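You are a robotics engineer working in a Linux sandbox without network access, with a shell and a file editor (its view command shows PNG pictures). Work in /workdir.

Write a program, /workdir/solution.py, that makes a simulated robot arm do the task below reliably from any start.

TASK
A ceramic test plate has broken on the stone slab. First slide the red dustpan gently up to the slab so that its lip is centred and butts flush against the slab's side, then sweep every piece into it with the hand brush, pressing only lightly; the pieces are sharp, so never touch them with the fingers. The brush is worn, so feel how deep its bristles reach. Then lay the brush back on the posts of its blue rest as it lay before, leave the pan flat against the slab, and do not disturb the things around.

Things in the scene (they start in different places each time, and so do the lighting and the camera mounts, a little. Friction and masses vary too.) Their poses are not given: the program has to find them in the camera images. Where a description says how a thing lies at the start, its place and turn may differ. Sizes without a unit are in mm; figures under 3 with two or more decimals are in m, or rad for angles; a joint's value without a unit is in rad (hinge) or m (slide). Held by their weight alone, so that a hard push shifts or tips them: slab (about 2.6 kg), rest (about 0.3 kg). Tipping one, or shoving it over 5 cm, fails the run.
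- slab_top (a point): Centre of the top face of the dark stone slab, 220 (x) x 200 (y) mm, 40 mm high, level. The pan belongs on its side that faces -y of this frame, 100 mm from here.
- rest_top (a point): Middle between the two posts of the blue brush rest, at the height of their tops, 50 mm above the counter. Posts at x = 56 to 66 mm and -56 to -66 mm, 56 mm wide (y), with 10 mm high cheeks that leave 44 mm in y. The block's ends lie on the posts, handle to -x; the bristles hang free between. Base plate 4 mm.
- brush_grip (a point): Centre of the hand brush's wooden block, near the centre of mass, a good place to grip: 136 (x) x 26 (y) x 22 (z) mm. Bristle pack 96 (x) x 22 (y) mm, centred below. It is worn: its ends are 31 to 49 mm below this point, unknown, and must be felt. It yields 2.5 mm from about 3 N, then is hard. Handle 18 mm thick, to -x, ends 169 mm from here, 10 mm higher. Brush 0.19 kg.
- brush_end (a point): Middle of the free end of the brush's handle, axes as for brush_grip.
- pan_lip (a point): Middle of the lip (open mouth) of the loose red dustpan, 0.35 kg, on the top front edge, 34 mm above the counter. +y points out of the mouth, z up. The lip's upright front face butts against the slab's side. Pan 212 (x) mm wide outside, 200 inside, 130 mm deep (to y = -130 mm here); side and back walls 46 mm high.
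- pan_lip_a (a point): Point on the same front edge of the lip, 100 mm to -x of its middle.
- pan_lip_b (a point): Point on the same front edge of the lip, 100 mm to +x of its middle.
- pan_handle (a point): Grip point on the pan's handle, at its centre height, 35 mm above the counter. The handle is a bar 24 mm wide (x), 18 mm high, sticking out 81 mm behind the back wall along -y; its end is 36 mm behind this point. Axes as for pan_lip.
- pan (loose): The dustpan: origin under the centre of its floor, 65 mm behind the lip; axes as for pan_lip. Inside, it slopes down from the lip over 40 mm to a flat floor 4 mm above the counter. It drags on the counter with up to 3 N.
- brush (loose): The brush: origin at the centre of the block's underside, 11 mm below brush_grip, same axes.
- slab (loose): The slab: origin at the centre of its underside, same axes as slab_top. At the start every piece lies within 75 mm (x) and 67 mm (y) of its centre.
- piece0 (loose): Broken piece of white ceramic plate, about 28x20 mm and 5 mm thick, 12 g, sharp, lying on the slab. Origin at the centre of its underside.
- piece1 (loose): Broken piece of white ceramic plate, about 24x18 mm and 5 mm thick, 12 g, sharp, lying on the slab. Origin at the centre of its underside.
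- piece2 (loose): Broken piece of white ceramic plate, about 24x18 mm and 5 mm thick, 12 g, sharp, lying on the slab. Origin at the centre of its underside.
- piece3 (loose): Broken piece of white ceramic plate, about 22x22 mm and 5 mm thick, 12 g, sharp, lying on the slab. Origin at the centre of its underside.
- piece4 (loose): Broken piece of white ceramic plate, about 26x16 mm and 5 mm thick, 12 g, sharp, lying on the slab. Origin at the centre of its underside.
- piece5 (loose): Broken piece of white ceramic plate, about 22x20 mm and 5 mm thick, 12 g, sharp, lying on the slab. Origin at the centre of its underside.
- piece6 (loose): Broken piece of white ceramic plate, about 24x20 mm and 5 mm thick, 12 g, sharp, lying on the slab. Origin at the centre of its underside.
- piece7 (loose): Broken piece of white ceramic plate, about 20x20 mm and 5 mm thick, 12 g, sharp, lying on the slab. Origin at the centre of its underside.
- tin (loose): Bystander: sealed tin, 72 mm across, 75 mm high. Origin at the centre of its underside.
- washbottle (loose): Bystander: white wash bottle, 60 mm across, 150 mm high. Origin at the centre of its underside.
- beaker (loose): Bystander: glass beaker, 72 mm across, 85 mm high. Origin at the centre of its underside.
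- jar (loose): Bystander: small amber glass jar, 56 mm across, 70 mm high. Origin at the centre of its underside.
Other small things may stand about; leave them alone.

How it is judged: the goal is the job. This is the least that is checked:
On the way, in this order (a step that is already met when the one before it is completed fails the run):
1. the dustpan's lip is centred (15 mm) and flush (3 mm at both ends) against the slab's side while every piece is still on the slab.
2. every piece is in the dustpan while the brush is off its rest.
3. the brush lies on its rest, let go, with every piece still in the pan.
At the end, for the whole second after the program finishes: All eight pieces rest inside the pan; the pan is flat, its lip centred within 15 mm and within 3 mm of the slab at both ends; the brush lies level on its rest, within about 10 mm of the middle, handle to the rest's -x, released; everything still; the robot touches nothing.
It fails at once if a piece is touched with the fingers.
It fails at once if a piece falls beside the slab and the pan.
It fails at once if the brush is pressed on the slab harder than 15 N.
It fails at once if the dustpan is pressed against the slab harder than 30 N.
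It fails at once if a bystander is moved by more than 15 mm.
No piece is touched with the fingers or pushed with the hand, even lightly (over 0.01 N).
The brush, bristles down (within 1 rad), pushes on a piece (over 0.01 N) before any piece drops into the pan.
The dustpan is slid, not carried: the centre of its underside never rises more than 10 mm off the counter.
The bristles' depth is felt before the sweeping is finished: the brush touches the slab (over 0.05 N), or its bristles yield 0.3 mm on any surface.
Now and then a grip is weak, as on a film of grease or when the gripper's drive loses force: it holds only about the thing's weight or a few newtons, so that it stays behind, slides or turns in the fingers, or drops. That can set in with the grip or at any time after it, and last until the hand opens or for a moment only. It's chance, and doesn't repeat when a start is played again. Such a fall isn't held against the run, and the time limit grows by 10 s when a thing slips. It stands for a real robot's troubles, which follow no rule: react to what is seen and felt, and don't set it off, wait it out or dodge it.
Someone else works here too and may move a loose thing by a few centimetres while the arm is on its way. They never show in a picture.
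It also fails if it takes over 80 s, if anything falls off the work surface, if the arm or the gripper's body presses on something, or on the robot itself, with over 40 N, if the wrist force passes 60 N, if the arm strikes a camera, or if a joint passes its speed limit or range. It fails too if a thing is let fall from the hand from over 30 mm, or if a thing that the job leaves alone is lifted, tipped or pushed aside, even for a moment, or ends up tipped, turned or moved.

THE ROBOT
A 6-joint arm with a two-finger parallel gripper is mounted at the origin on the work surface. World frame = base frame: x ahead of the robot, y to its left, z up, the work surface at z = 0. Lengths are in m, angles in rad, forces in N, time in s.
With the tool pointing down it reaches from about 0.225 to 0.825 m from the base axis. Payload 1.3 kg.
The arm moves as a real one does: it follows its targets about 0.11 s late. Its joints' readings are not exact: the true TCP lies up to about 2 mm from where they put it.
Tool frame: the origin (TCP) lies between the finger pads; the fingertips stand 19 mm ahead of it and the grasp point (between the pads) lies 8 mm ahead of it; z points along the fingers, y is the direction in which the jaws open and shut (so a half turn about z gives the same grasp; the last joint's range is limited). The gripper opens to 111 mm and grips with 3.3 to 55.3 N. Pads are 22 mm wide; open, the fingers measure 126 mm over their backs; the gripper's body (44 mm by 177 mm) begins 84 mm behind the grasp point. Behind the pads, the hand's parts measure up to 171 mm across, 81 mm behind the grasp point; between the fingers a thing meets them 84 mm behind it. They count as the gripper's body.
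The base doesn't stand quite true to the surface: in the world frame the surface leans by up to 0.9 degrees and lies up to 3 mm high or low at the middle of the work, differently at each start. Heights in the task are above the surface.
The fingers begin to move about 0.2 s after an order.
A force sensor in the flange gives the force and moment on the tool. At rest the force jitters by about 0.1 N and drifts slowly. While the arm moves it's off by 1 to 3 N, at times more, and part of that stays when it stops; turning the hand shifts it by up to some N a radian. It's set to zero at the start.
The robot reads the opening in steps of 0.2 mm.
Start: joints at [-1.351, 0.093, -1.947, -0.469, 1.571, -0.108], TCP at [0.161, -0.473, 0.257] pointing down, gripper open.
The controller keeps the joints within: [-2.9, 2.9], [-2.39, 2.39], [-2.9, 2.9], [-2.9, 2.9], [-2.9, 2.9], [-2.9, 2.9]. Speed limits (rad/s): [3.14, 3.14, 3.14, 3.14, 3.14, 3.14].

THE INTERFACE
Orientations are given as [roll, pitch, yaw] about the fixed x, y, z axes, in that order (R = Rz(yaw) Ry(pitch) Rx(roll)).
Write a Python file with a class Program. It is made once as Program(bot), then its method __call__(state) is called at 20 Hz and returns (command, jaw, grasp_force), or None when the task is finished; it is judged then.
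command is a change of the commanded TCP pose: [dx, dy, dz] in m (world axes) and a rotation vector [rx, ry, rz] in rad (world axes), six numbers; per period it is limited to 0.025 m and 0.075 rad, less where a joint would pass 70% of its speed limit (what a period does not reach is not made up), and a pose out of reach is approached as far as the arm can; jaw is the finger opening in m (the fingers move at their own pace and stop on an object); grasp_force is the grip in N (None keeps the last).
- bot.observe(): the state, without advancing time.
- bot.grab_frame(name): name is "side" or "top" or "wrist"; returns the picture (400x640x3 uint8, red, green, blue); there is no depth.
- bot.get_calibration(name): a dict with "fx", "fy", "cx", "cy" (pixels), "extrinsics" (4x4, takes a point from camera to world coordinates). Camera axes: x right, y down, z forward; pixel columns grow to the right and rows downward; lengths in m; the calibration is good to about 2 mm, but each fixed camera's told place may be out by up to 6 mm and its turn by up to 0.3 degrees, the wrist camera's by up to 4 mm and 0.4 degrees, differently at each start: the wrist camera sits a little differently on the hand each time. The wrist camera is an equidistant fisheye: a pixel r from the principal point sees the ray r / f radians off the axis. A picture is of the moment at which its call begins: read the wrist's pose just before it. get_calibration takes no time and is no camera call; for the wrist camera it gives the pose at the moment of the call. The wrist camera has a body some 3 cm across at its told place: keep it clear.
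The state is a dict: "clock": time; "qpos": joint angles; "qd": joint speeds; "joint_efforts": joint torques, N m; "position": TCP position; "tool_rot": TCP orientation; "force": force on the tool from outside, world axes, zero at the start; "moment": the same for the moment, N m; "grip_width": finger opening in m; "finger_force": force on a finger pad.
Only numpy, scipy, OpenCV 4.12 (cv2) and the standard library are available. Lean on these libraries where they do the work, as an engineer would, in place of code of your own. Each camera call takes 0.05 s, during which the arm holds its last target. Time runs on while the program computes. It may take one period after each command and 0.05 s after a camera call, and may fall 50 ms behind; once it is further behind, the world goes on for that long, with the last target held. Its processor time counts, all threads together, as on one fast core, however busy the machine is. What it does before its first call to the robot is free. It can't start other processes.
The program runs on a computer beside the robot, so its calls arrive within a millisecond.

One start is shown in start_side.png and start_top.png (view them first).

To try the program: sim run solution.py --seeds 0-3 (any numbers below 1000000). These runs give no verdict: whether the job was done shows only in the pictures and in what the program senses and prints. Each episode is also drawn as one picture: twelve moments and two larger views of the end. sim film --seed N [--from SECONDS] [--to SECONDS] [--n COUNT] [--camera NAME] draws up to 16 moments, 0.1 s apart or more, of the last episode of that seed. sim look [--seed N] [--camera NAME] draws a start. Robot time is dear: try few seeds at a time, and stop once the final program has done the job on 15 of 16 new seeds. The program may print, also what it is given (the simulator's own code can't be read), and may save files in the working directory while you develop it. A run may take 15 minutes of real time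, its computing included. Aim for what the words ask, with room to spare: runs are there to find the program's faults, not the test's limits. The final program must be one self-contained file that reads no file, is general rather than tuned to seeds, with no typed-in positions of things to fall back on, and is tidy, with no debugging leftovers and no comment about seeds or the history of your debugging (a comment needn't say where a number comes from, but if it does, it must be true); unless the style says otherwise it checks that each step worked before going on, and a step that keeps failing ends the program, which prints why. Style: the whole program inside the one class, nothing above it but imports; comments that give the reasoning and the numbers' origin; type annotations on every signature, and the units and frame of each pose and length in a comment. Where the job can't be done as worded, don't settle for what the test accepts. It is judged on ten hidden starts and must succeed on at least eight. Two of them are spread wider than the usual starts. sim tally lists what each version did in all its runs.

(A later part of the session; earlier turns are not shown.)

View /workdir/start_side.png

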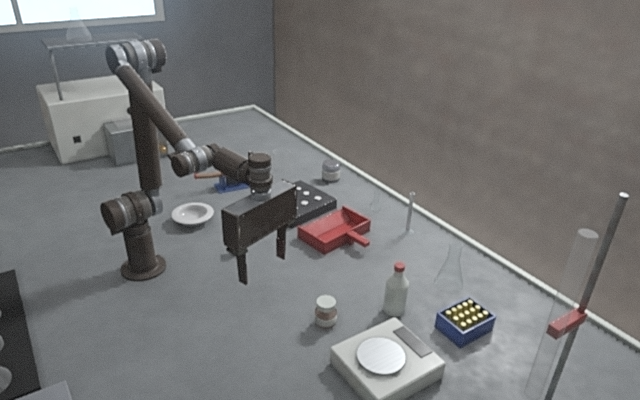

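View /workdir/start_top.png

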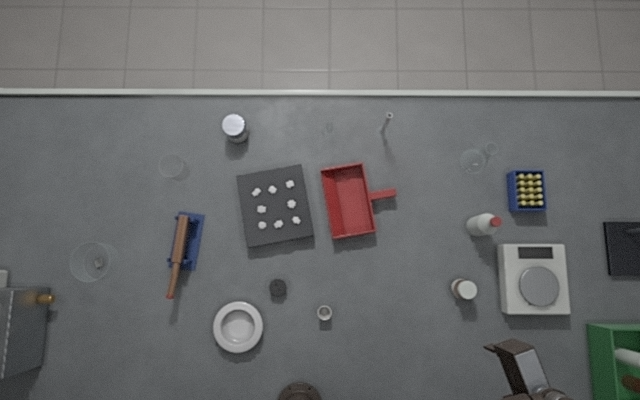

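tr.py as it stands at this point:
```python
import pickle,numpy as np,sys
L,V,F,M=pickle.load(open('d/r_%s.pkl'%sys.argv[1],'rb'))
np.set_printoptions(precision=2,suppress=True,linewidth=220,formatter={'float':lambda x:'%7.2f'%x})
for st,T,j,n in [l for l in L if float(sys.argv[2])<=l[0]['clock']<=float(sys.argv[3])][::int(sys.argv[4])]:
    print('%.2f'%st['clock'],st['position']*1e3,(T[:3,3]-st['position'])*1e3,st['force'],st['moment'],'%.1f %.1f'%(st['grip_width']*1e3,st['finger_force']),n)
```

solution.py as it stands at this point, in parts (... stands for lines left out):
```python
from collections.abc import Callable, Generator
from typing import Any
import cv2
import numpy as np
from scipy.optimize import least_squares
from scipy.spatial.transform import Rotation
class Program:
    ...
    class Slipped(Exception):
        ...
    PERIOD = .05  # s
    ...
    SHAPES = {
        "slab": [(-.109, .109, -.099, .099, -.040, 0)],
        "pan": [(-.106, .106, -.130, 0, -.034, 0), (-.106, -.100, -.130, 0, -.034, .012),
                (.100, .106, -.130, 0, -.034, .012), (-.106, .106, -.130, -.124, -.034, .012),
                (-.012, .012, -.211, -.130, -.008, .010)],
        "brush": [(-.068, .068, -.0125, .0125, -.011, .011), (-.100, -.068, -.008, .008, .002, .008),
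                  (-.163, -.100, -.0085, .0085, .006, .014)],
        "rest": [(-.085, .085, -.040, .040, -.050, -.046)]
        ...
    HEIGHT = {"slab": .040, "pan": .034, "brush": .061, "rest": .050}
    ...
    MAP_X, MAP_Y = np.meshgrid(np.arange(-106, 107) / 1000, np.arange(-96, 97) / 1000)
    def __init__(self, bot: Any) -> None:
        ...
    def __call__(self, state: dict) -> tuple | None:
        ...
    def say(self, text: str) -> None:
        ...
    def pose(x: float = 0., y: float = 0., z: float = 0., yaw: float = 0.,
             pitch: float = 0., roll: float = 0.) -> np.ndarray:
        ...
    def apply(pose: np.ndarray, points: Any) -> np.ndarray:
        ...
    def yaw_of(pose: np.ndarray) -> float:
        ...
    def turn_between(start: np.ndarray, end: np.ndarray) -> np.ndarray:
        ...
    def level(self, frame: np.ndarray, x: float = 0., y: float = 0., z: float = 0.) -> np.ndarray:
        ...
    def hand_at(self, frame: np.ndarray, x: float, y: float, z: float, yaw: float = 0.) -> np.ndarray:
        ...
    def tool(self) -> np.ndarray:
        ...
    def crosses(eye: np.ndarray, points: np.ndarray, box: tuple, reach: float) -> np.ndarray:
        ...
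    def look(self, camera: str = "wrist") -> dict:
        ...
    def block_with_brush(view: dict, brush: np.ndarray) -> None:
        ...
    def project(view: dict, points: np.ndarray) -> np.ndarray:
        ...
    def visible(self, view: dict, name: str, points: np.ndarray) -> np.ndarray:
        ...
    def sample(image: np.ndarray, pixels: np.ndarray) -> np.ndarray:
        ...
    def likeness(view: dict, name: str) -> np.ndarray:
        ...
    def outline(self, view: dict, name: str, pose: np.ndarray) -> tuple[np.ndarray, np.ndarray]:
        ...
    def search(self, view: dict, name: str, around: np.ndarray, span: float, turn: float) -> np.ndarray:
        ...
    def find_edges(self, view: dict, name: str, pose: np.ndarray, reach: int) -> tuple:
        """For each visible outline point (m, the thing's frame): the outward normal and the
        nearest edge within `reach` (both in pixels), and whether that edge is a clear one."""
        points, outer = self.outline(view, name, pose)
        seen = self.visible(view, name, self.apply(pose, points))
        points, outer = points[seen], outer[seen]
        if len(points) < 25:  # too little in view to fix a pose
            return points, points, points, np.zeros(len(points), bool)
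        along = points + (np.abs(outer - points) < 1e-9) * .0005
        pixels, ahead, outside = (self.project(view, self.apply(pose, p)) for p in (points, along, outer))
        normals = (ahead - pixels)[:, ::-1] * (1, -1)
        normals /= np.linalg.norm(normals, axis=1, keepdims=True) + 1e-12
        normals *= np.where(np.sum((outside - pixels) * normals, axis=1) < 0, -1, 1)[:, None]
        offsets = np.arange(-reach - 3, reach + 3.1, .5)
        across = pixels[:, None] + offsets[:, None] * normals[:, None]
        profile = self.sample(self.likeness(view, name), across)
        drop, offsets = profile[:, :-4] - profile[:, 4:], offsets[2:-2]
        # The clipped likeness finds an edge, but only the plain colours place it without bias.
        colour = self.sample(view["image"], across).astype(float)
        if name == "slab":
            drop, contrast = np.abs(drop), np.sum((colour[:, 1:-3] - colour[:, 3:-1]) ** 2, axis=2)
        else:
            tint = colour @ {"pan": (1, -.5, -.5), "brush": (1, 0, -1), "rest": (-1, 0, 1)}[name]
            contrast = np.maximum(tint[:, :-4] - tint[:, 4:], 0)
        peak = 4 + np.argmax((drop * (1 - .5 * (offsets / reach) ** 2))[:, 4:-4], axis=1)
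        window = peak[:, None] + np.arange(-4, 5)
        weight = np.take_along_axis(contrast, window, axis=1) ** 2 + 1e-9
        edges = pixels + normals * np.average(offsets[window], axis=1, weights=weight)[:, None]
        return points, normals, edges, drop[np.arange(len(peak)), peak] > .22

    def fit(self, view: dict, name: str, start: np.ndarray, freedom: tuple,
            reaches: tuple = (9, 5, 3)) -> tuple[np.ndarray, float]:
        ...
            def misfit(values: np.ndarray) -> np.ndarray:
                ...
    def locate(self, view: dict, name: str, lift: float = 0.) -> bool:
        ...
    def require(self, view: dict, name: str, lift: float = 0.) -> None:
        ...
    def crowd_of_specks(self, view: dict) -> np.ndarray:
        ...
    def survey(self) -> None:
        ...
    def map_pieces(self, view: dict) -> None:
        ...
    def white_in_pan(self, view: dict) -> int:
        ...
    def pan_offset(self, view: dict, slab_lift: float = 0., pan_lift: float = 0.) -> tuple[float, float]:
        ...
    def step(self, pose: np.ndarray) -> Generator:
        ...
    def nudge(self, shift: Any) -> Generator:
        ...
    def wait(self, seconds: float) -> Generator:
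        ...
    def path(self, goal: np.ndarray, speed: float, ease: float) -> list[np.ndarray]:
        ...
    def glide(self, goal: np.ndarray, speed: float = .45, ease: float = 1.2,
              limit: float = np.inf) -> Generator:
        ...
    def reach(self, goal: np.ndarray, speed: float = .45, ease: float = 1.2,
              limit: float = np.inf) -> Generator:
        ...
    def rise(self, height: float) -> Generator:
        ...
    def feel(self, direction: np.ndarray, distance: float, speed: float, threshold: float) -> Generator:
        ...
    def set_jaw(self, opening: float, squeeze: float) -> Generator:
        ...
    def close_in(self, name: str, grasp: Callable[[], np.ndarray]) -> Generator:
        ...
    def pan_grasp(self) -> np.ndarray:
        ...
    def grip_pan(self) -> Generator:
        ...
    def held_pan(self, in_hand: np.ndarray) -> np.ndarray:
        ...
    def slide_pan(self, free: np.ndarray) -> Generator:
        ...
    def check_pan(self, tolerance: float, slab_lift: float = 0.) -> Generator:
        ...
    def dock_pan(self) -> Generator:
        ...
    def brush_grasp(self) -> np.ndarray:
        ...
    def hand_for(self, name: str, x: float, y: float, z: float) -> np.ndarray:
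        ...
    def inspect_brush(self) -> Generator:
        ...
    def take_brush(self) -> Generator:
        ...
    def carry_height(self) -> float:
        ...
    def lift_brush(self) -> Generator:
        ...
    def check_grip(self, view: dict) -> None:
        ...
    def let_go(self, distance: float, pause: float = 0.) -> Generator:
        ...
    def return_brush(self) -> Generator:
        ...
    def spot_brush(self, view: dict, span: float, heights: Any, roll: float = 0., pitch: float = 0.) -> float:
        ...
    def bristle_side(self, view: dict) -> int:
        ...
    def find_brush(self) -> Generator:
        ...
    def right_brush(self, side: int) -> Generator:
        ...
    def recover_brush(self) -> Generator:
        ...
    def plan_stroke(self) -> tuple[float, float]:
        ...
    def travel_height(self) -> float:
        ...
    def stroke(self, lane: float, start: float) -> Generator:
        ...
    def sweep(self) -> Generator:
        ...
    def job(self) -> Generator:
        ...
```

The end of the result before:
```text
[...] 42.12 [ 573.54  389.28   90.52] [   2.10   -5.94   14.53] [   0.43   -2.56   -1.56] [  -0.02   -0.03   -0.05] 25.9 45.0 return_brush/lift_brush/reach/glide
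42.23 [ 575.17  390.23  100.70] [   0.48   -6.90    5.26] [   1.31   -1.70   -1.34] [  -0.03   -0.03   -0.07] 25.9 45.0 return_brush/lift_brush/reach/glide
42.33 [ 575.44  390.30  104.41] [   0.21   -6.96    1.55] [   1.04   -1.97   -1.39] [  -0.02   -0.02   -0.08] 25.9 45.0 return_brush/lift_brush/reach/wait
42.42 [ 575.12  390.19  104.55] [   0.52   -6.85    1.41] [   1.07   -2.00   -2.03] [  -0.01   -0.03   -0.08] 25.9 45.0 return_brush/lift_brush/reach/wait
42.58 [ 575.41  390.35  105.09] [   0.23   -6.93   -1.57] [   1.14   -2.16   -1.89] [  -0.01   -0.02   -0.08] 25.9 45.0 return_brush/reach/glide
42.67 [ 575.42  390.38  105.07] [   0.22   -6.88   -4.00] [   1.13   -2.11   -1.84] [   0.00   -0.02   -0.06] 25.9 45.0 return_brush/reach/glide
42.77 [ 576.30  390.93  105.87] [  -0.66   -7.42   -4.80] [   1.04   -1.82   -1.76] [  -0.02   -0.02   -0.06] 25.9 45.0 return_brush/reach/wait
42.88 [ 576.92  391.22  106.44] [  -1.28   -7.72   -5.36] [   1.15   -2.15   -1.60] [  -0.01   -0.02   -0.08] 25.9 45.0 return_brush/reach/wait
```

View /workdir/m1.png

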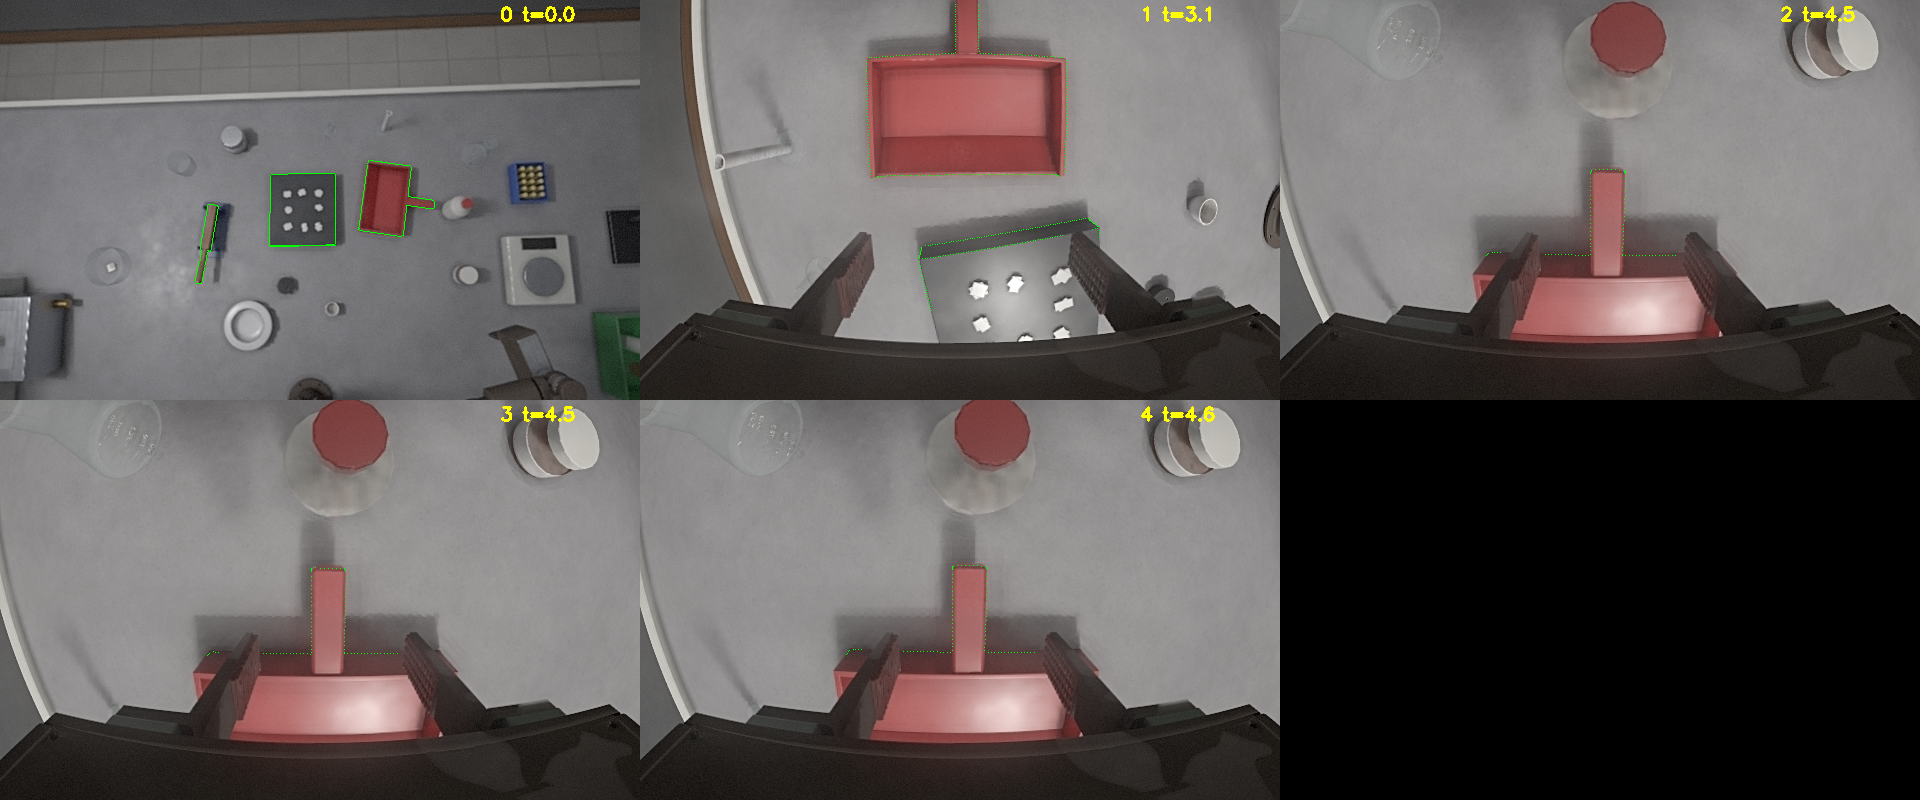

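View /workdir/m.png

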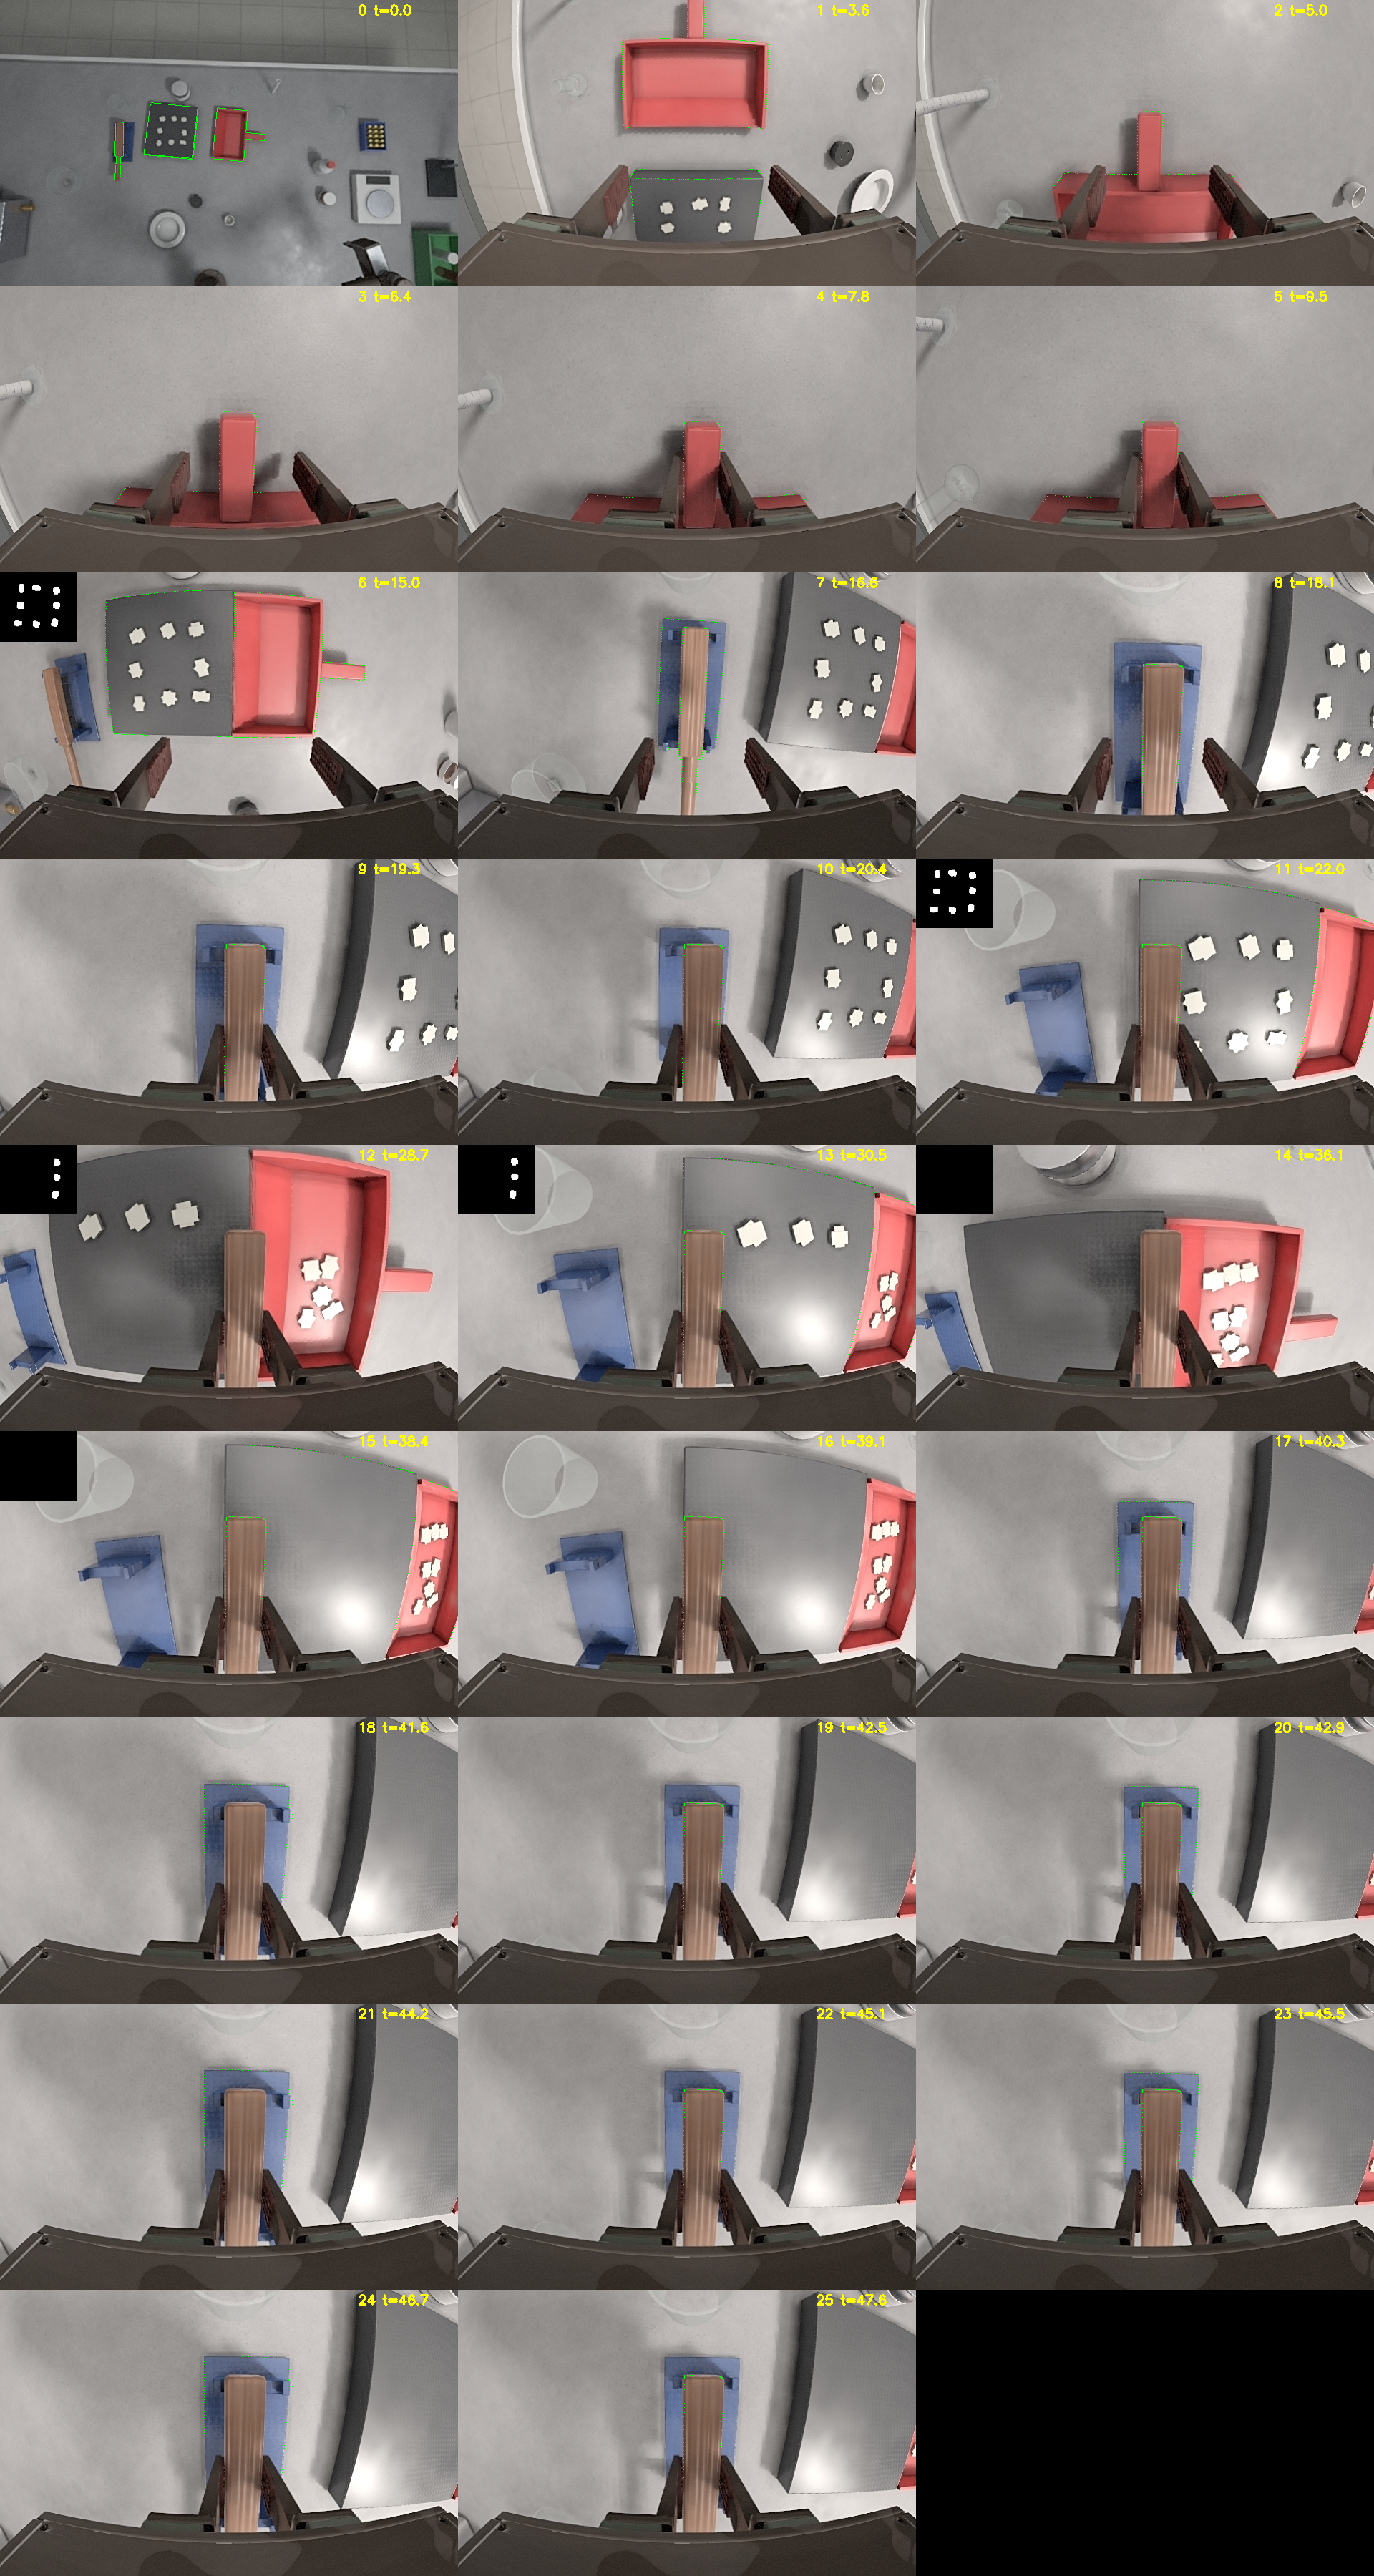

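```bash
cd /workdir && export OMP_NUM_THREADS=1 OPENBLAS_NUM_THREADS=1; cat > off.py <<'EOF'
import pickle,sys,numpy as np
from solution import Program
P=Program(None)
np.set_printoptions(precision=1,suppress=True,linewidth=200,floatmode='fixed')
for n in sys.argv[1:]:
    L,V,F,M=pickle.load(open('d/r_%s.pkl'%n,'rb')); print(n)
    for t,v,th,h in V:
        i=int(np.argmin([abs(l[0]['clock']-t) for l in L]))-1
        i=max(i,0)
        print('%5.1f'%t,v['tool'][:3,3]*1e3,(L[i][1][:3,3]-v['tool'][:3,3])*1e3,np.degrees(P.turn_between(v['tool'],L[i][1])),L[i][3])
EOF
python3 off.py 21033 60523 52971; python3 tr.py 21033 0 4.2 2
python3 - <<'EOF'
import pickle,numpy as np
L,V,F,M=pickle.load(open('d/r_81962.pkl','rb'))
v=V[2][1]; print(np.linalg.inv(v['tool'])@v['camera']); print(v['camera'][:3,3],v['tool'][:3,3],v['f'],v['c'])
def ray(v,u):
    d=(np.array(u)-v['c'])/v['f']; r=np.hypot(*d); l=np.r_[d/r*np.sin(r),np.cos(r)]; return v['camera'][:3,:3]@l
for u,z in (((337,62),.11),((348,37),.15),((337,117),.11),((337,117),.0)):
    r=ray(v,u); print(v['camera'][:3,3]+r*(z-v['camera'][2,3])/r[2])
EOF
```

```text
21033
  0.0 [ 160.9 -471.2  255.8] [ 0.0  0.0 -0.0] [-0.0  0.0 -0.0] dock_pan/reach/glide
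  3.6 [619.8   5.0 235.8] [ 0.1  4.2 -1.8] [ 0.5 -0.3  0.2] dock_pan/reach/wait
  5.0 [ 600.0 -170.0  122.4] [-0.8 -7.0 -0.8] [-0.6  0.1 -0.5] dock_pan/grip_pan/reach/wait
  6.4 [ 601.3 -169.8   46.7] [-0.2 -6.6 -0.2] [-0.7  0.1 -0.4] dock_pan/grip_pan/close_in/reach/wait
  7.8 [ 601.9 -175.5   46.4] [-0.4 -7.2 -0.0] [-0.8  0.1 -0.4] dock_pan/grip_pan/set_jaw/wait
  9.5 [ 601.1 -102.4   46.0] [ 0.7 -7.5  1.2] [-0.8 -0.1 -0.5] dock_pan/slide_pan/wait
 15.0 [561.1  80.2 232.0] [ 0.0 -7.0  0.1] [-0.0 -0.8 -0.6] dock_pan/check_pan/reach/wait
 16.6 [547.5 377.2 152.0] [-1.2 -6.0 -1.0] [ 0.1 -0.6 -0.4] take_brush/inspect_brush/reach/wait
 18.1 [579.9 384.2  69.4] [-1.9 -5.4 -0.5] [ 0.1 -0.6 -0.3] take_brush/close_in/reach/wait
 19.3 [575.7 382.1  68.3] [ 0.3 -8.0  0.0] [-0.2 -0.8 -0.5] take_brush/set_jaw/wait
 20.4 [575.9 380.7 125.4] [ 0.1 -6.6  0.7] [ 0.1 -0.8 -0.4] take_brush/lift_brush/reach/wait
 22.0 [608.5 264.6 110.7] [-0.8 -6.1 -1.5] [-0.1 -0.6 -0.4] sweep/reach/wait
 28.7 [585.9  90.3  88.1] [2.5 3.1 5.5] [ 0.3 -1.2  0.2] sweep/stroke/glide
 30.5 [606.6 266.3  90.6] [-0.5 -6.2  0.1] [ 0.0 -0.7 -0.4] sweep/reach/wait
 36.1 [641.7  85.7  88.1] [2.6 4.7 6.2] [ 0.5 -1.3  0.2] sweep/stroke/glide
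 38.4 [607.4 266.5  89.8] [-1.1 -6.1  1.1] [ 0.1 -0.8 -0.4] sweep/reach/wait
 39.1 [605.5 267.3 105.0] [ 0.8 -6.9  1.0] [-0.0 -0.9 -0.5] return_brush/lift_brush/reach/wait
 40.3 [578.6 386.0 101.4] [-2.9 -3.0 -0.3] [ 0.3 -0.5 -0.2] return_brush/reach/wait
 41.6 [576.1 390.7  74.6] [-0.4 -7.4 -0.3] [-0.0 -0.7 -0.5] return_brush/reach/wait
 42.5 [575.1 390.2 104.6] [ 0.5 -6.9  1.4] [ 0.1 -0.9 -0.5] return_brush/lift_brush/reach/wait
 42.9 [576.8 391.2 106.2] [-1.2 -7.7 -5.1] [-0.2 -0.4 -0.5] return_brush/reach/wait
 44.2 [575.9 390.6  74.5] [-0.3 -7.3 -0.2] [-0.0 -0.7 -0.5] return_brush/reach/wait
 45.1 [575.1 390.2 104.6] [ 0.5 -6.8  1.4] [ 0.1 -0.9 -0.5] return_brush/lift_brush/reach/wait
 45.5 [576.8 391.2 106.2] [-1.2 -7.7 -5.1] [-0.2 -0.4 -0.5] return_brush/reach/wait
 46.7 [575.9 390.7  74.5] [-0.3 -7.3 -0.2] [-0.0 -0.7 -0.5] return_brush/reach/wait
 47.6 [575.1 390.2 104.6] [ 0.5 -6.8  1.4] [ 0.1 -0.9 -0.5] return_brush/lift_brush/reach/wait
60523
  0.0 [ 163.2 -470.7  249.6] [ 0.0  0.0 -0.0] [-0.0  0.0 -0.0] dock_pan/reach/glide
  2.8 [ 517.1 -110.3  242.1] [ 2.3  2.1 -8.1] [ 1.1 -0.7  0.2] dock_pan/reach/wait
  4.2 [ 472.9 -297.8  116.2] [ 0.0 -0.9  0.5] [-0.2  0.0 -0.1] dock_pan/grip_pan/reach/wait
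  5.7 [ 474.1 -299.6   41.9] [-0.1  0.7 -0.2] [ 0.0  0.0 -0.1] dock_pan/grip_pan/close_in/reach/wait
  6.5 [ 473.4 -300.0   41.7] [0.5 1.1 0.0] [ 0.2 -0.1 -0.3] dock_pan/grip_pan/set_jaw/wait
  8.2 [ 488.4 -223.4   39.1] [-0.9 -0.3 -0.6] [ 0.1  0.0 -0.3] dock_pan/slide_pan/wait
 10.7 [526.6 -36.4 229.9] [ 0.5 -0.2  0.6] [-0.2 -0.0 -0.0] dock_pan/reach/wait
 12.1 [ 492.3 -228.4  119.4] [-1.6 -0.1 -1.9] [-0.2  0.4  0.1] dock_pan/grip_pan/reach/wait
 13.5 [ 491.5 -229.3   42.9] [-0.4  0.4 -0.3] [0.1 0.0 0.0] dock_pan/grip_pan/close_in/reach/wait
 14.3 [ 490.9 -229.7   42.7] [ 0.2  0.9 -0.1] [ 0.3 -0.1 -0.2] dock_pan/grip_pan/set_jaw/wait
 14.9 [ 488.8 -229.0   42.5] [-1.2  4.8 -0.2] [0.7 0.1 0.4] dock_pan/slide_pan/wait
 20.8 [472.9 -47.8 231.5] [ 0.0  0.6 -0.1] [-0.0  0.1  0.0] dock_pan/check_pan/reach/wait
 22.6 [435.5 324.9 151.6] [ 0.2  0.2 -0.6] [-0.1  0.1 -0.0] take_brush/inspect_brush/reach/wait
 24.1 [466.3 329.2  75.5] [-0.2 -0.4 -0.5] [-0.1  0.2 -0.1] take_brush/close_in/reach/wait
 24.8 [467.5 326.8  75.2] [-1.4  2.0 -0.3] [0.4 0.4 0.0] take_brush/set_jaw/wait
 25.8 [465.5 328.3 125.5] [0.6 0.5 1.2] [-0.0 -0.1 -0.0] take_brush/lift_brush/reach/wait
 27.8 [533.0 138.4 110.5] [-0.0 -2.8 -0.8] [-0.4  0.1 -0.2] sweep/reach/wait
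 33.4 [545.2 -42.8 106.1] [2.9 7.4 3.2] [ 0.4 -0.2  0.4] sweep/stroke/glide
 35.6 [535.1 137.8 110.1] [-0.6  0.2  0.3] [-0.0  0.1 -0.0] sweep/reach/wait
 41.0 [484.6 -30.3 105.1] [2.7 7.0 2.7] [ 0.5 -0.1  0.4] sweep/stroke/glide
 43.0 [534.5 137.8 109.2] [-0.1  0.2  0.0] [ 0.1  0.1 -0.0] sweep/reach/wait
 43.7 [534.7 137.7 123.5] [-0.2  0.3  0.8] [-0.0  0.0 -0.0] return_brush/lift_brush/reach/wait
 45.2 [467.1 322.5 126.6] [-0.1  0.4 -0.8] [ 0.0  0.2 -0.0] return_brush/reach/wait
 47.0 [467.7 323.2  81.5] [-0.2  0.0 -0.3] [-0.0  0.1 -0.0] return_brush/reach/wait
 49.4 [439.5 324.4 159.0] [-1.2  0.2 -0.8] [ 0.0  0.3 -0.0] return_brush/inspect_brush/reach/wait
 51.2 [467.5 -39.7 232.0] [ 0.7  0.3 -0.6] [-0.2  0.2  0.1] check_pan/reach/wait
52971
  0.0 [ 163.0 -468.6  247.4] [ 0.0  0.0 -0.0] [-0.0  0.0 -0.0] dock_pan/reach/glide
  3.3 [554.5 -34.9 244.0] [  2.4   4.3 -10.0] [ 1.5 -0.4  0.3] dock_pan/reach/wait
  4.7 [ 561.2 -231.9  120.3] [-0.2 -0.4 -0.2] [-0.0  0.0 -0.1] dock_pan/grip_pan/reach/wait
  6.1 [ 563.2 -231.3   45.5] [-0.3  0.4 -0.3] [ 0.0  0.0 -0.0] dock_pan/grip_pan/close_in/reach/wait
  6.9 [ 563.1 -231.4   45.4] [-0.2  0.5 -0.3] [ 0.0  0.0 -0.1] dock_pan/grip_pan/set_jaw/wait
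  8.5 [ 574.3 -160.7   46.4] [ 0.2 -4.1  1.5] [-0.0 -0.3 -0.4] dock_pan/slide_pan/wait
 13.3 [535.5   9.0 234.9] [ 0.1  0.4 -0.0] [-0.0  0.0 -0.1] dock_pan/check_pan/reach/wait
 15.0 [604.5 328.6 152.1] [ 0.5 -1.1 -1.1] [-0.1  0.1 -0.2] take_brush/inspect_brush/reach/wait
 16.5 [641.5 321.9  80.4] [ 0.8 -2.7 -0.7] [-0.4 -0.0 -0.2] take_brush/close_in/reach/wait
 17.2 [642.2 319.6  80.0] [ 0.1 -0.4 -0.3] [-0.2 -0.0 -0.1] take_brush/set_jaw/wait
 18.2 [641.5 319.3 129.0] [ 0.7 -0.1  1.1] [-0.1 -0.2 -0.0] take_brush/lift_brush/reach/wait
 19.9 [578.6 198.8 114.5] [ 0.2 -1.3 -1.4] [-0.2  0.1 -0.1] sweep/reach/wait
 25.7 [559.4  24.0 100.8] [3.0 7.9 4.3] [ 0.3 -0.4  0.4] sweep/stroke/glide
 27.5 [578.1 199.8 105.8] [ 0.4 -1.0 -0.0] [-0.0  0.0 -0.1] sweep/reach/wait
 33.2 [619.2  19.5  99.9] [3.3 8.9 5.2] [ 0.2 -0.5  0.5] sweep/stroke/glide
 35.5 [579.2 198.5 105.1] [-0.6  0.3  0.7] [-0.1 -0.1  0.0] sweep/reach/wait
 36.2 [577.6 198.5 120.0] [1.0 0.3 0.8] [ 0.0 -0.1 -0.1] return_brush/lift_brush/reach/wait
 37.4 [646.2 314.9 125.3] [-0.0  0.6 -1.6] [ 0.1  0.2 -0.1] return_brush/reach/wait
 39.0 [645.5 315.6  86.3] [-0.2  0.2 -0.3] [-0.0  0.0 -0.0] return_brush/reach/wait
 41.4 [617.0 315.3 162.4] [-0.4  0.4 -0.4] [ 0.1  0.1 -0.1] return_brush/inspect_brush/reach/wait
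 43.0 [537.5  11.0 235.5] [-0.1  0.5 -0.6] [-0.0  0.1  0.0] check_pan/reach/wait
0.00 [ 160.89 -471.24  255.77] [   0.03    0.03   -0.00] [   0.00    0.00    0.00] [   0.01    0.00   -0.01] 111.1 0.0 dock_pan/reach/glide
0.72 [ 160.91 -471.39  255.97] [   0.63    0.84   -0.23] [  -0.29   -0.01    0.11] [  -0.02    0.00    0.01] 111.1 0.0 dock_pan/reach/glide
0.82 [ 160.91 -471.36  256.00] [   2.83    3.10   -0.37] [  -0.02   -0.05   -0.17] [  -0.00   -0.01   -0.01] 111.1 0.0 dock_pan/reach/glide
0.93 [ 160.92 -471.82  257.76] [   7.34    8.29   -2.34] [  -0.45   -0.33   -0.20] [  -0.02    0.01   -0.00] 110.1 0.0 dock_pan/reach/glide
1.02 [ 162.42 -471.07  260.41] [  13.23   15.27   -5.34] [  -0.93   -2.08    1.04] [  -0.04    0.08   -0.02] 110.1 0.0 dock_pan/reach/glide
1.12 [ 170.41 -463.55  259.25] [  15.83   18.83   -4.69] [  -0.14   -1.04   -0.66] [   0.00    0.00    0.01] 110.1 0.0 dock_pan/reach/glide
1.23 [ 179.72 -453.35  257.91] [  20.46   23.23   -4.00] [  -0.10   -0.44    0.59] [  -0.03    0.02    0.00] 110.1 0.0 dock_pan/reach/glide
1.32 [ 192.53 -440.31  257.36] [  24.93   28.27   -4.27] [   0.11   -0.20    0.62] [  -0.01    0.03    0.01] 110.1 0.0 dock_pan/reach/glide
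1.43 [ 208.55 -423.88  256.70] [  29.38   33.27   -4.58] [  -1.37   -1.37   -0.91] [  -0.01    0.03   -0.01] 110.1 0.0 dock_pan/reach/glide
1.52 [ 227.82 -404.08  255.92] [  33.49   37.94   -4.92] [  -0.56   -1.73   -1.53] [  -0.00    0.02   -0.00] 110.1 0.0 dock_pan/reach/glide
1.62 [ 250.12 -381.12  254.96] [  37.10   42.08   -5.18] [  -0.30   -1.21   -0.29] [  -0.00    0.01   -0.01] 110.1 0.0 dock_pan/reach/glide
1.73 [ 275.07 -355.36  253.91] [  40.11   45.59   -5.46] [  -0.81    0.07    1.16] [  -0.01    0.01   -0.02] 110.1 0.0 dock_pan/reach/glide
1.82 [ 302.23 -327.24  252.69] [  42.42   48.31   -5.63] [  -1.04   -0.99   -0.04] [  -0.00    0.02   -0.02] 110.1 0.0 dock_pan/reach/glide
1.93 [ 330.89 -297.11  251.64] [  44.16   49.99   -6.03] [  -0.33   -0.44   -0.20] [  -0.01    0.00    0.02] 110.1 0.0 dock_pan/reach/glide
2.02 [ 360.00 -264.71  251.57] [  45.76   49.73   -7.41] [  -0.75   -0.19    1.03] [   0.01   -0.03   -0.02] 110.1 0.0 dock_pan/reach/glide
2.12 [ 388.32 -231.30  247.40] [  47.84   48.14   -4.68] [  -1.61    0.52   -1.06] [   0.01    0.03   -0.01] 110.1 0.0 dock_pan/reach/glide
2.23 [ 418.97 -199.92  246.79] [  46.66   47.61   -5.47] [  -1.08    0.83    0.29] [   0.02   -0.00    0.00] 110.1 0.0 dock_pan/reach/glide
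2.33 [ 448.76 -168.59  245.40] [  44.83   45.54   -5.41] [  -1.39    1.31    1.05] [   0.03    0.00    0.00] 110.1 0.0 dock_pan/reach/glide
2.42 [ 478.17 -137.69  244.47] [  41.32   41.75   -5.70] [  -1.78   -0.62   -1.35] [   0.03    0.01   -0.00] 110.1 0.0 dock_pan/reach/glide
2.52 [ 505.74 -109.06  243.91] [  37.14   37.58   -6.26] [   0.18    0.35    0.78] [   0.04   -0.01   -0.01] 110.1 0.0 dock_pan/reach/glide
2.62 [ 530.04  -83.24  242.66] [  33.31   33.18   -5.98] [   0.23    1.38    0.56] [   0.03   -0.02    0.01] 110.1 0.0 dock_pan/reach/glide
2.73 [ 551.75  -60.17  241.64] [  28.88   28.20   -5.78] [   0.70   -0.24    0.02] [   0.03   -0.01    0.00] 110.1 0.0 dock_pan/reach/glide
2.83 [ 570.43  -39.90  240.78] [  24.14   22.53   -5.58] [   0.03    0.16    0.30] [   0.03   -0.03    0.02] 110.1 0.0 dock_pan/reach/glide
2.92 [ 585.86  -22.51  240.02] [  19.30   16.21   -5.32] [   0.32    0.02    0.42] [   0.02   -0.02    0.00] 110.1 0.0 dock_pan/reach/glide
3.02 [ 597.95   -7.94  239.44] [  14.60    9.38   -5.09] [  -0.33    0.25   -0.40] [   0.02   -0.02    0.00] 110.1 0.0 dock_pan/reach/glide
3.12 [ 606.98    2.98  238.95] [  10.09    3.19   -4.82] [  -0.30    1.75    1.35] [   0.09   -0.04    0.03] 110.1 0.0 dock_pan/reach/glide
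3.23 [ 613.46    5.86  237.86] [   5.80    2.60   -3.83] [   0.47    0.20    0.02] [   0.02   -0.01    0.01] 110.1 0.0 dock_pan/reach/glide
3.33 [ 617.30    7.57  236.88] [   2.59    1.55   -2.88] [  -0.05    0.43   -0.45] [   0.01   -0.01    0.01] 110.1 0.0 dock_pan/reach/glide
3.42 [ 619.08    7.62  236.26] [   0.84    1.52   -2.26] [   0.41    0.37    0.01] [   0.02   -0.02    0.02] 110.1 0.0 dock_pan/reach/wait
3.52 [ 619.65    6.74  235.94] [   0.27    2.41   -1.94] [  -0.04    0.45    0.19] [   0.01    0.00    0.02] 110.1 0.0 dock_pan/reach/wait
3.62 [ 619.84    4.99  235.80] [   0.07    4.16   -1.80] [   0.11    0.95    0.56] [   0.01   -0.01    0.03] 110.1 0.0 dock_pan/wait
3.77 [ 619.79   -0.15  235.76] [  -0.02   -0.18   -0.11] [   0.13   -0.12   -0.06] [  -0.07   -0.00    0.02] 110.1 0.0 dock_pan/grip_pan/reach/glide
3.88 [ 619.97    4.35  235.74] [  -0.65   -8.62   -2.63] [  -0.19    1.43   -0.05] [   0.13    0.01   -0.00] 110.1 0.0 dock_pan/grip_pan/reach/glide
3.98 [ 620.29    5.29  235.55] [  -2.38  -21.61  -10.23] [   0.11    0.98    0.16] [   0.05    0.02   -0.01] 110.1 0.0 dock_pan/grip_pan/reach/glide
4.08 [ 621.74    3.82  233.27] [  -6.27  -41.11  -21.48] [  -0.09    1.16    1.46] [   0.10   -0.02    0.04] 100.2 0.0 dock_pan/grip_pan/reach/glide
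4.17 [ 619.25  -13.83  220.79] [  -7.04  -51.42  -27.05] [   1.52    0.66    0.30] [   0.03    0.02    0.01] 85.4 0.0 dock_pan/grip_pan/reach/glide
[[ 1.25005103e-03 -9.65738185e-01 -2.59515308e-01  7.35902762e-02]
 [ 9.99998615e-01  1.49228666e-03 -7.36407070e-04 -7.02209127e-03]
 [ 1.09844766e-03 -2.59514028e-01  9.65738713e-01 -1.45954010e-01]
 [ 0.00000000e+00  0.00000000e+00  0.00000000e+00  1.00000000e+00]]
[ 0.55938857 -0.42248804  0.26337179] [ 0.5645967  -0.34914143  0.11721927] [326.43340572 326.43340572] [317.60014702 199.47713983]
[ 0.54640265 -0.44570159  0.11      ]
[ 0.54450363 -0.4480374   0.15      ]
[ 0.55068791 -0.41996727  0.11      ]
[ 0.54444769 -0.41815935  0.        ]
```

```bash
cd /workdir && export OMP_NUM_THREADS=1 OPENBLAS_NUM_THREADS=1; cat > dbg.py <<'EOF'
import pickle,cv2,numpy as np,sys
from solution import Program
P=Program(None)
L,V,F,M=pickle.load(open('d/r_%s.pkl'%sys.argv[1],'rb')); i=int(sys.argv[2]); name=sys.argv[3]
t,v,th,held=V[i]; v=dict(v)
pose,share=P.fit(v,name,th[name],(.01,.01,0,.1,0,0)); print(share)
pts,nrm,edges,clear=P.find_edges(v,name,pose,3)
px=P.project(v,P.apply(pose,pts)); res=np.sum((px-edges)*nrm,1)
print(len(pts),clear.mean(),(np.abs(res)<1.5).mean())
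K=3; im=cv2.resize(v['image'][...,::-1],None,fx=K,fy=K,interpolation=cv2.INTER_NEAREST); lk=cv2.resize(cv2.cvtColor((P.likeness(v,name)*255).astype(np.uint8),8),None,fx=K,fy=K,interpolation=0)
for a in (im,lk):
  for p,e,c in zip(px,edges,clear):
    cv2.circle(a,tuple(int(x) for x in (p+.5)*K),1,(0,255,0),-1); cv2.circle(a,tuple(int(x) for x in (e+.5)*K),1,(255,128,0) if c else (0,255,255),-1)
cv2.imwrite('m.png',np.vstack([im[450:1050,500:1500],lk[450:1050,500:1500]]))
EOF
python3 dbg.py 81962 2 pan
```

View /workdir/m.png

```text
0.4148148148148148
135 0.37777777777777777 0.8666666666666667
```

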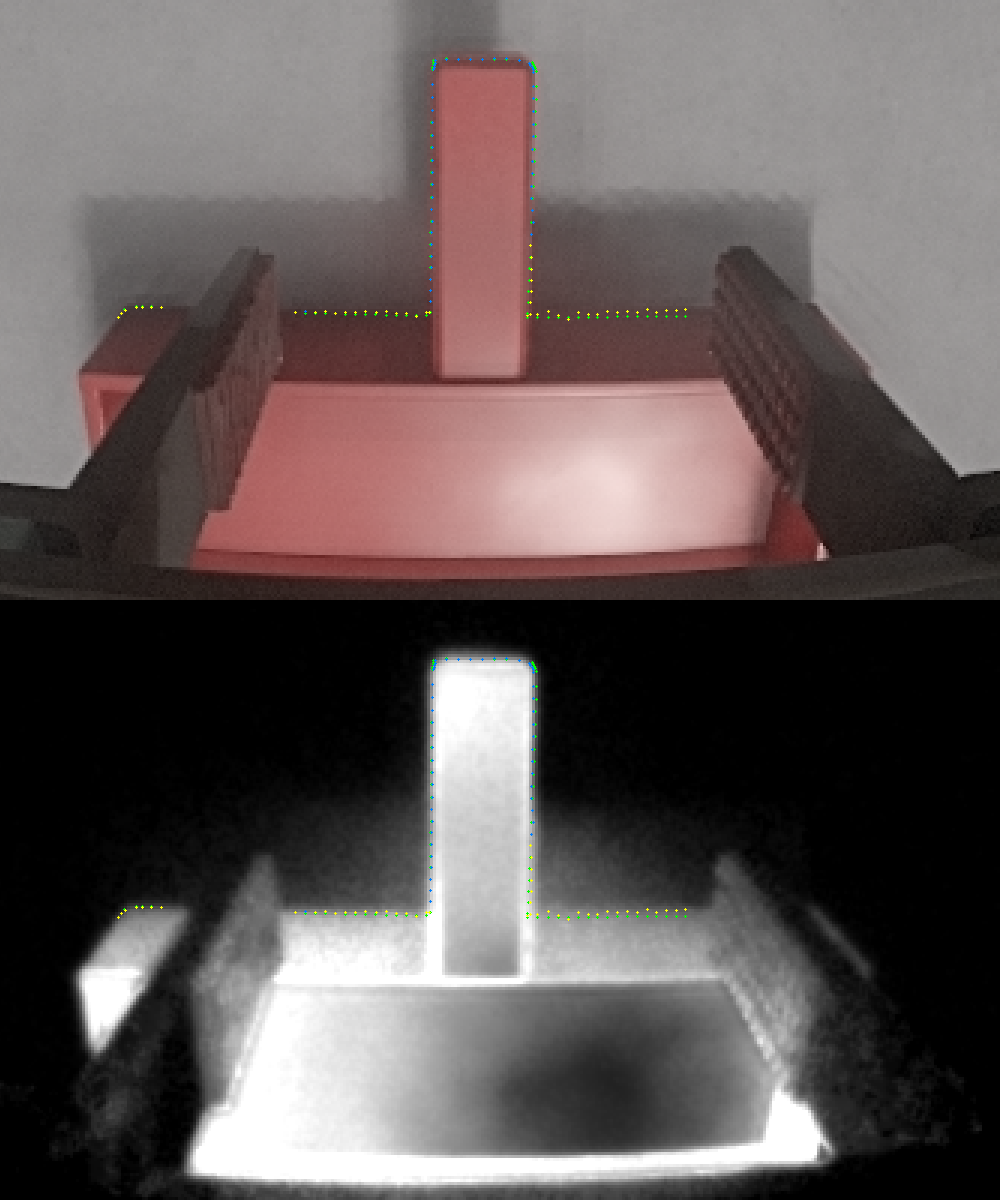

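```bash
cd /workdir && export OMP_NUM_THREADS=1 OPENBLAS_NUM_THREADS=1; ls d/r_*.pkl | wc -l; nproc; cat > thr.py <<'EOF'
import pickle,glob,numpy as np,sys
from multiprocessing import Pool
src=open('solution.py').read()
def mk(t):
    g={}; exec(src.replace('peak] > .22','peak] > %s'%t),g); return g['Program'](None)
TH=(.22,.14,.10,.07); Ps=[mk(t) for t in TH]
def job(f):
    out=[]; rng=np.random.default_rng(0)
    try: L,V,F,M=pickle.load(open(f,'rb'))
    except Exception: return out
    best={}
    for x in F:
        if x[0]>0 and x[1]!='slab' and x[5][3]>0 and x[5][4]==0 and x[4]>best.get((x[0],x[1]),(0,))[0]: best[x[0],x[1]]=(x[4],x[3])
    for (i,n),(sh,pose) in best.items():
        v=dict(V[i][1]); 
        if 'blockers' not in v: continue
        a=rng.uniform(0,6.28); d=rng.uniform(.015,.04); wrong=pose@Ps[0].pose(d*np.cos(a),d*np.sin(a),0,rng.uniform(-.1,.1))
        r=[]
        for P in Ps:
            p,s=P.fit(v,n,pose,(.01,.01,0,.1,0,0),(4,3,3)); q,w=P.fit(v,n,wrong,(.01,.01,0,.1,0,0))
            r.append((s,w if np.linalg.norm((q-pose)[:2,3])>.006 else 0,np.linalg.norm((p-pose)[:2,3])))
        out.append((f,i,n,r))
    return out
res=sum(Pool(4).map(job,glob.glob('d/r_*.pkl')),[])
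pickle.dump(res,open('thr.pkl','wb'))
np.set_printoptions(precision=2,suppress=True,linewidth=200)
for n in ('pan','brush','rest'):
    R=np.array([r[3] for r in res if r[2]==n]); print(n,len(R))
    for k,t in enumerate(TH): print(' ',t,'right',np.percentile(R[:,k,0],[0,1,3,10,50]),'wrong',np.percentile(R[:,k,1],[50,90,97,99,100]),'shift mm',np.percentile(R[:,k,2]*1e3,[50,90,100]))
for r in res:
    if r[3][0][0]<.62: print(r[:3],np.array(r[3])[:,0])
EOF
python3 thr.py
```

```text
10
1
pan 70
  0.22 right [0.36 0.37 0.44 0.87 0.98] wrong [0.25 0.46 0.49 0.52 0.57] shift mm [0.02 0.1  0.22]
  0.14 right [0.71 0.72 0.74 0.88 0.98] wrong [0.12 0.43 0.46 0.54 0.6 ] shift mm [0.02 0.14 1.54]
  0.1 right [0.78 0.81 0.86 0.89 0.99] wrong [0.02 0.44 0.48 0.51 0.57] shift mm [0.03 0.12 2.61]
  0.07 right [0.86 0.87 0.88 0.91 0.99] wrong [0.06 0.43 0.52 0.55 0.6 ] shift mm [0.03 0.12 2.91]
brush 31
  0.22 right [0.75 0.76 0.77 0.83 0.97] wrong [0.   0.09 0.29 0.46 0.55] shift mm [0.02 0.16 0.42]
  0.14 right [0.7  0.71 0.73 0.83 0.97] wrong [0.05 0.24 0.37 0.49 0.55] shift mm [0.02 0.16 0.36]
  0.1 right [0.58 0.62 0.71 0.83 0.98] wrong [0.09 0.23 0.28 0.46 0.55] shift mm [0.03 0.16 0.38]
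  0.07 right [0.46 0.54 0.7  0.83 0.98] wrong [0.13 0.24 0.36 0.49 0.55] shift mm [0.03 0.16 0.37]
rest 35
  0.22 right [0.95 0.95 0.97 0.98 1.  ] wrong [0.02 0.85 0.86 0.87 0.88] shift mm [0.01 0.02 0.06]
  0.14 right [0.96 0.96 0.97 0.98 1.  ] wrong [0.21 0.85 0.86 0.87 0.88] shift mm [0.01 0.03 0.06]
  0.1 right [0.96 0.96 0.97 0.99 1.  ] wrong [0.21 0.86 0.88 0.88 0.88] shift mm [0.01 0.02 0.06]
  0.07 right [0.96 0.96 0.97 0.99 1.  ] wrong [0.21 0.86 0.88 0.89 0.9 ] shift mm [0.01 0.02 0.06]
('d/r_81962.pkl', 2, 'pan') [0.42 0.73 0.86 0.94]
('d/r_81962.pkl', 3, 'pan') [0.36 0.71 0.78 0.92]
('d/r_81962.pkl', 4, 'pan') [0.37 0.73 0.83 0.92]
```

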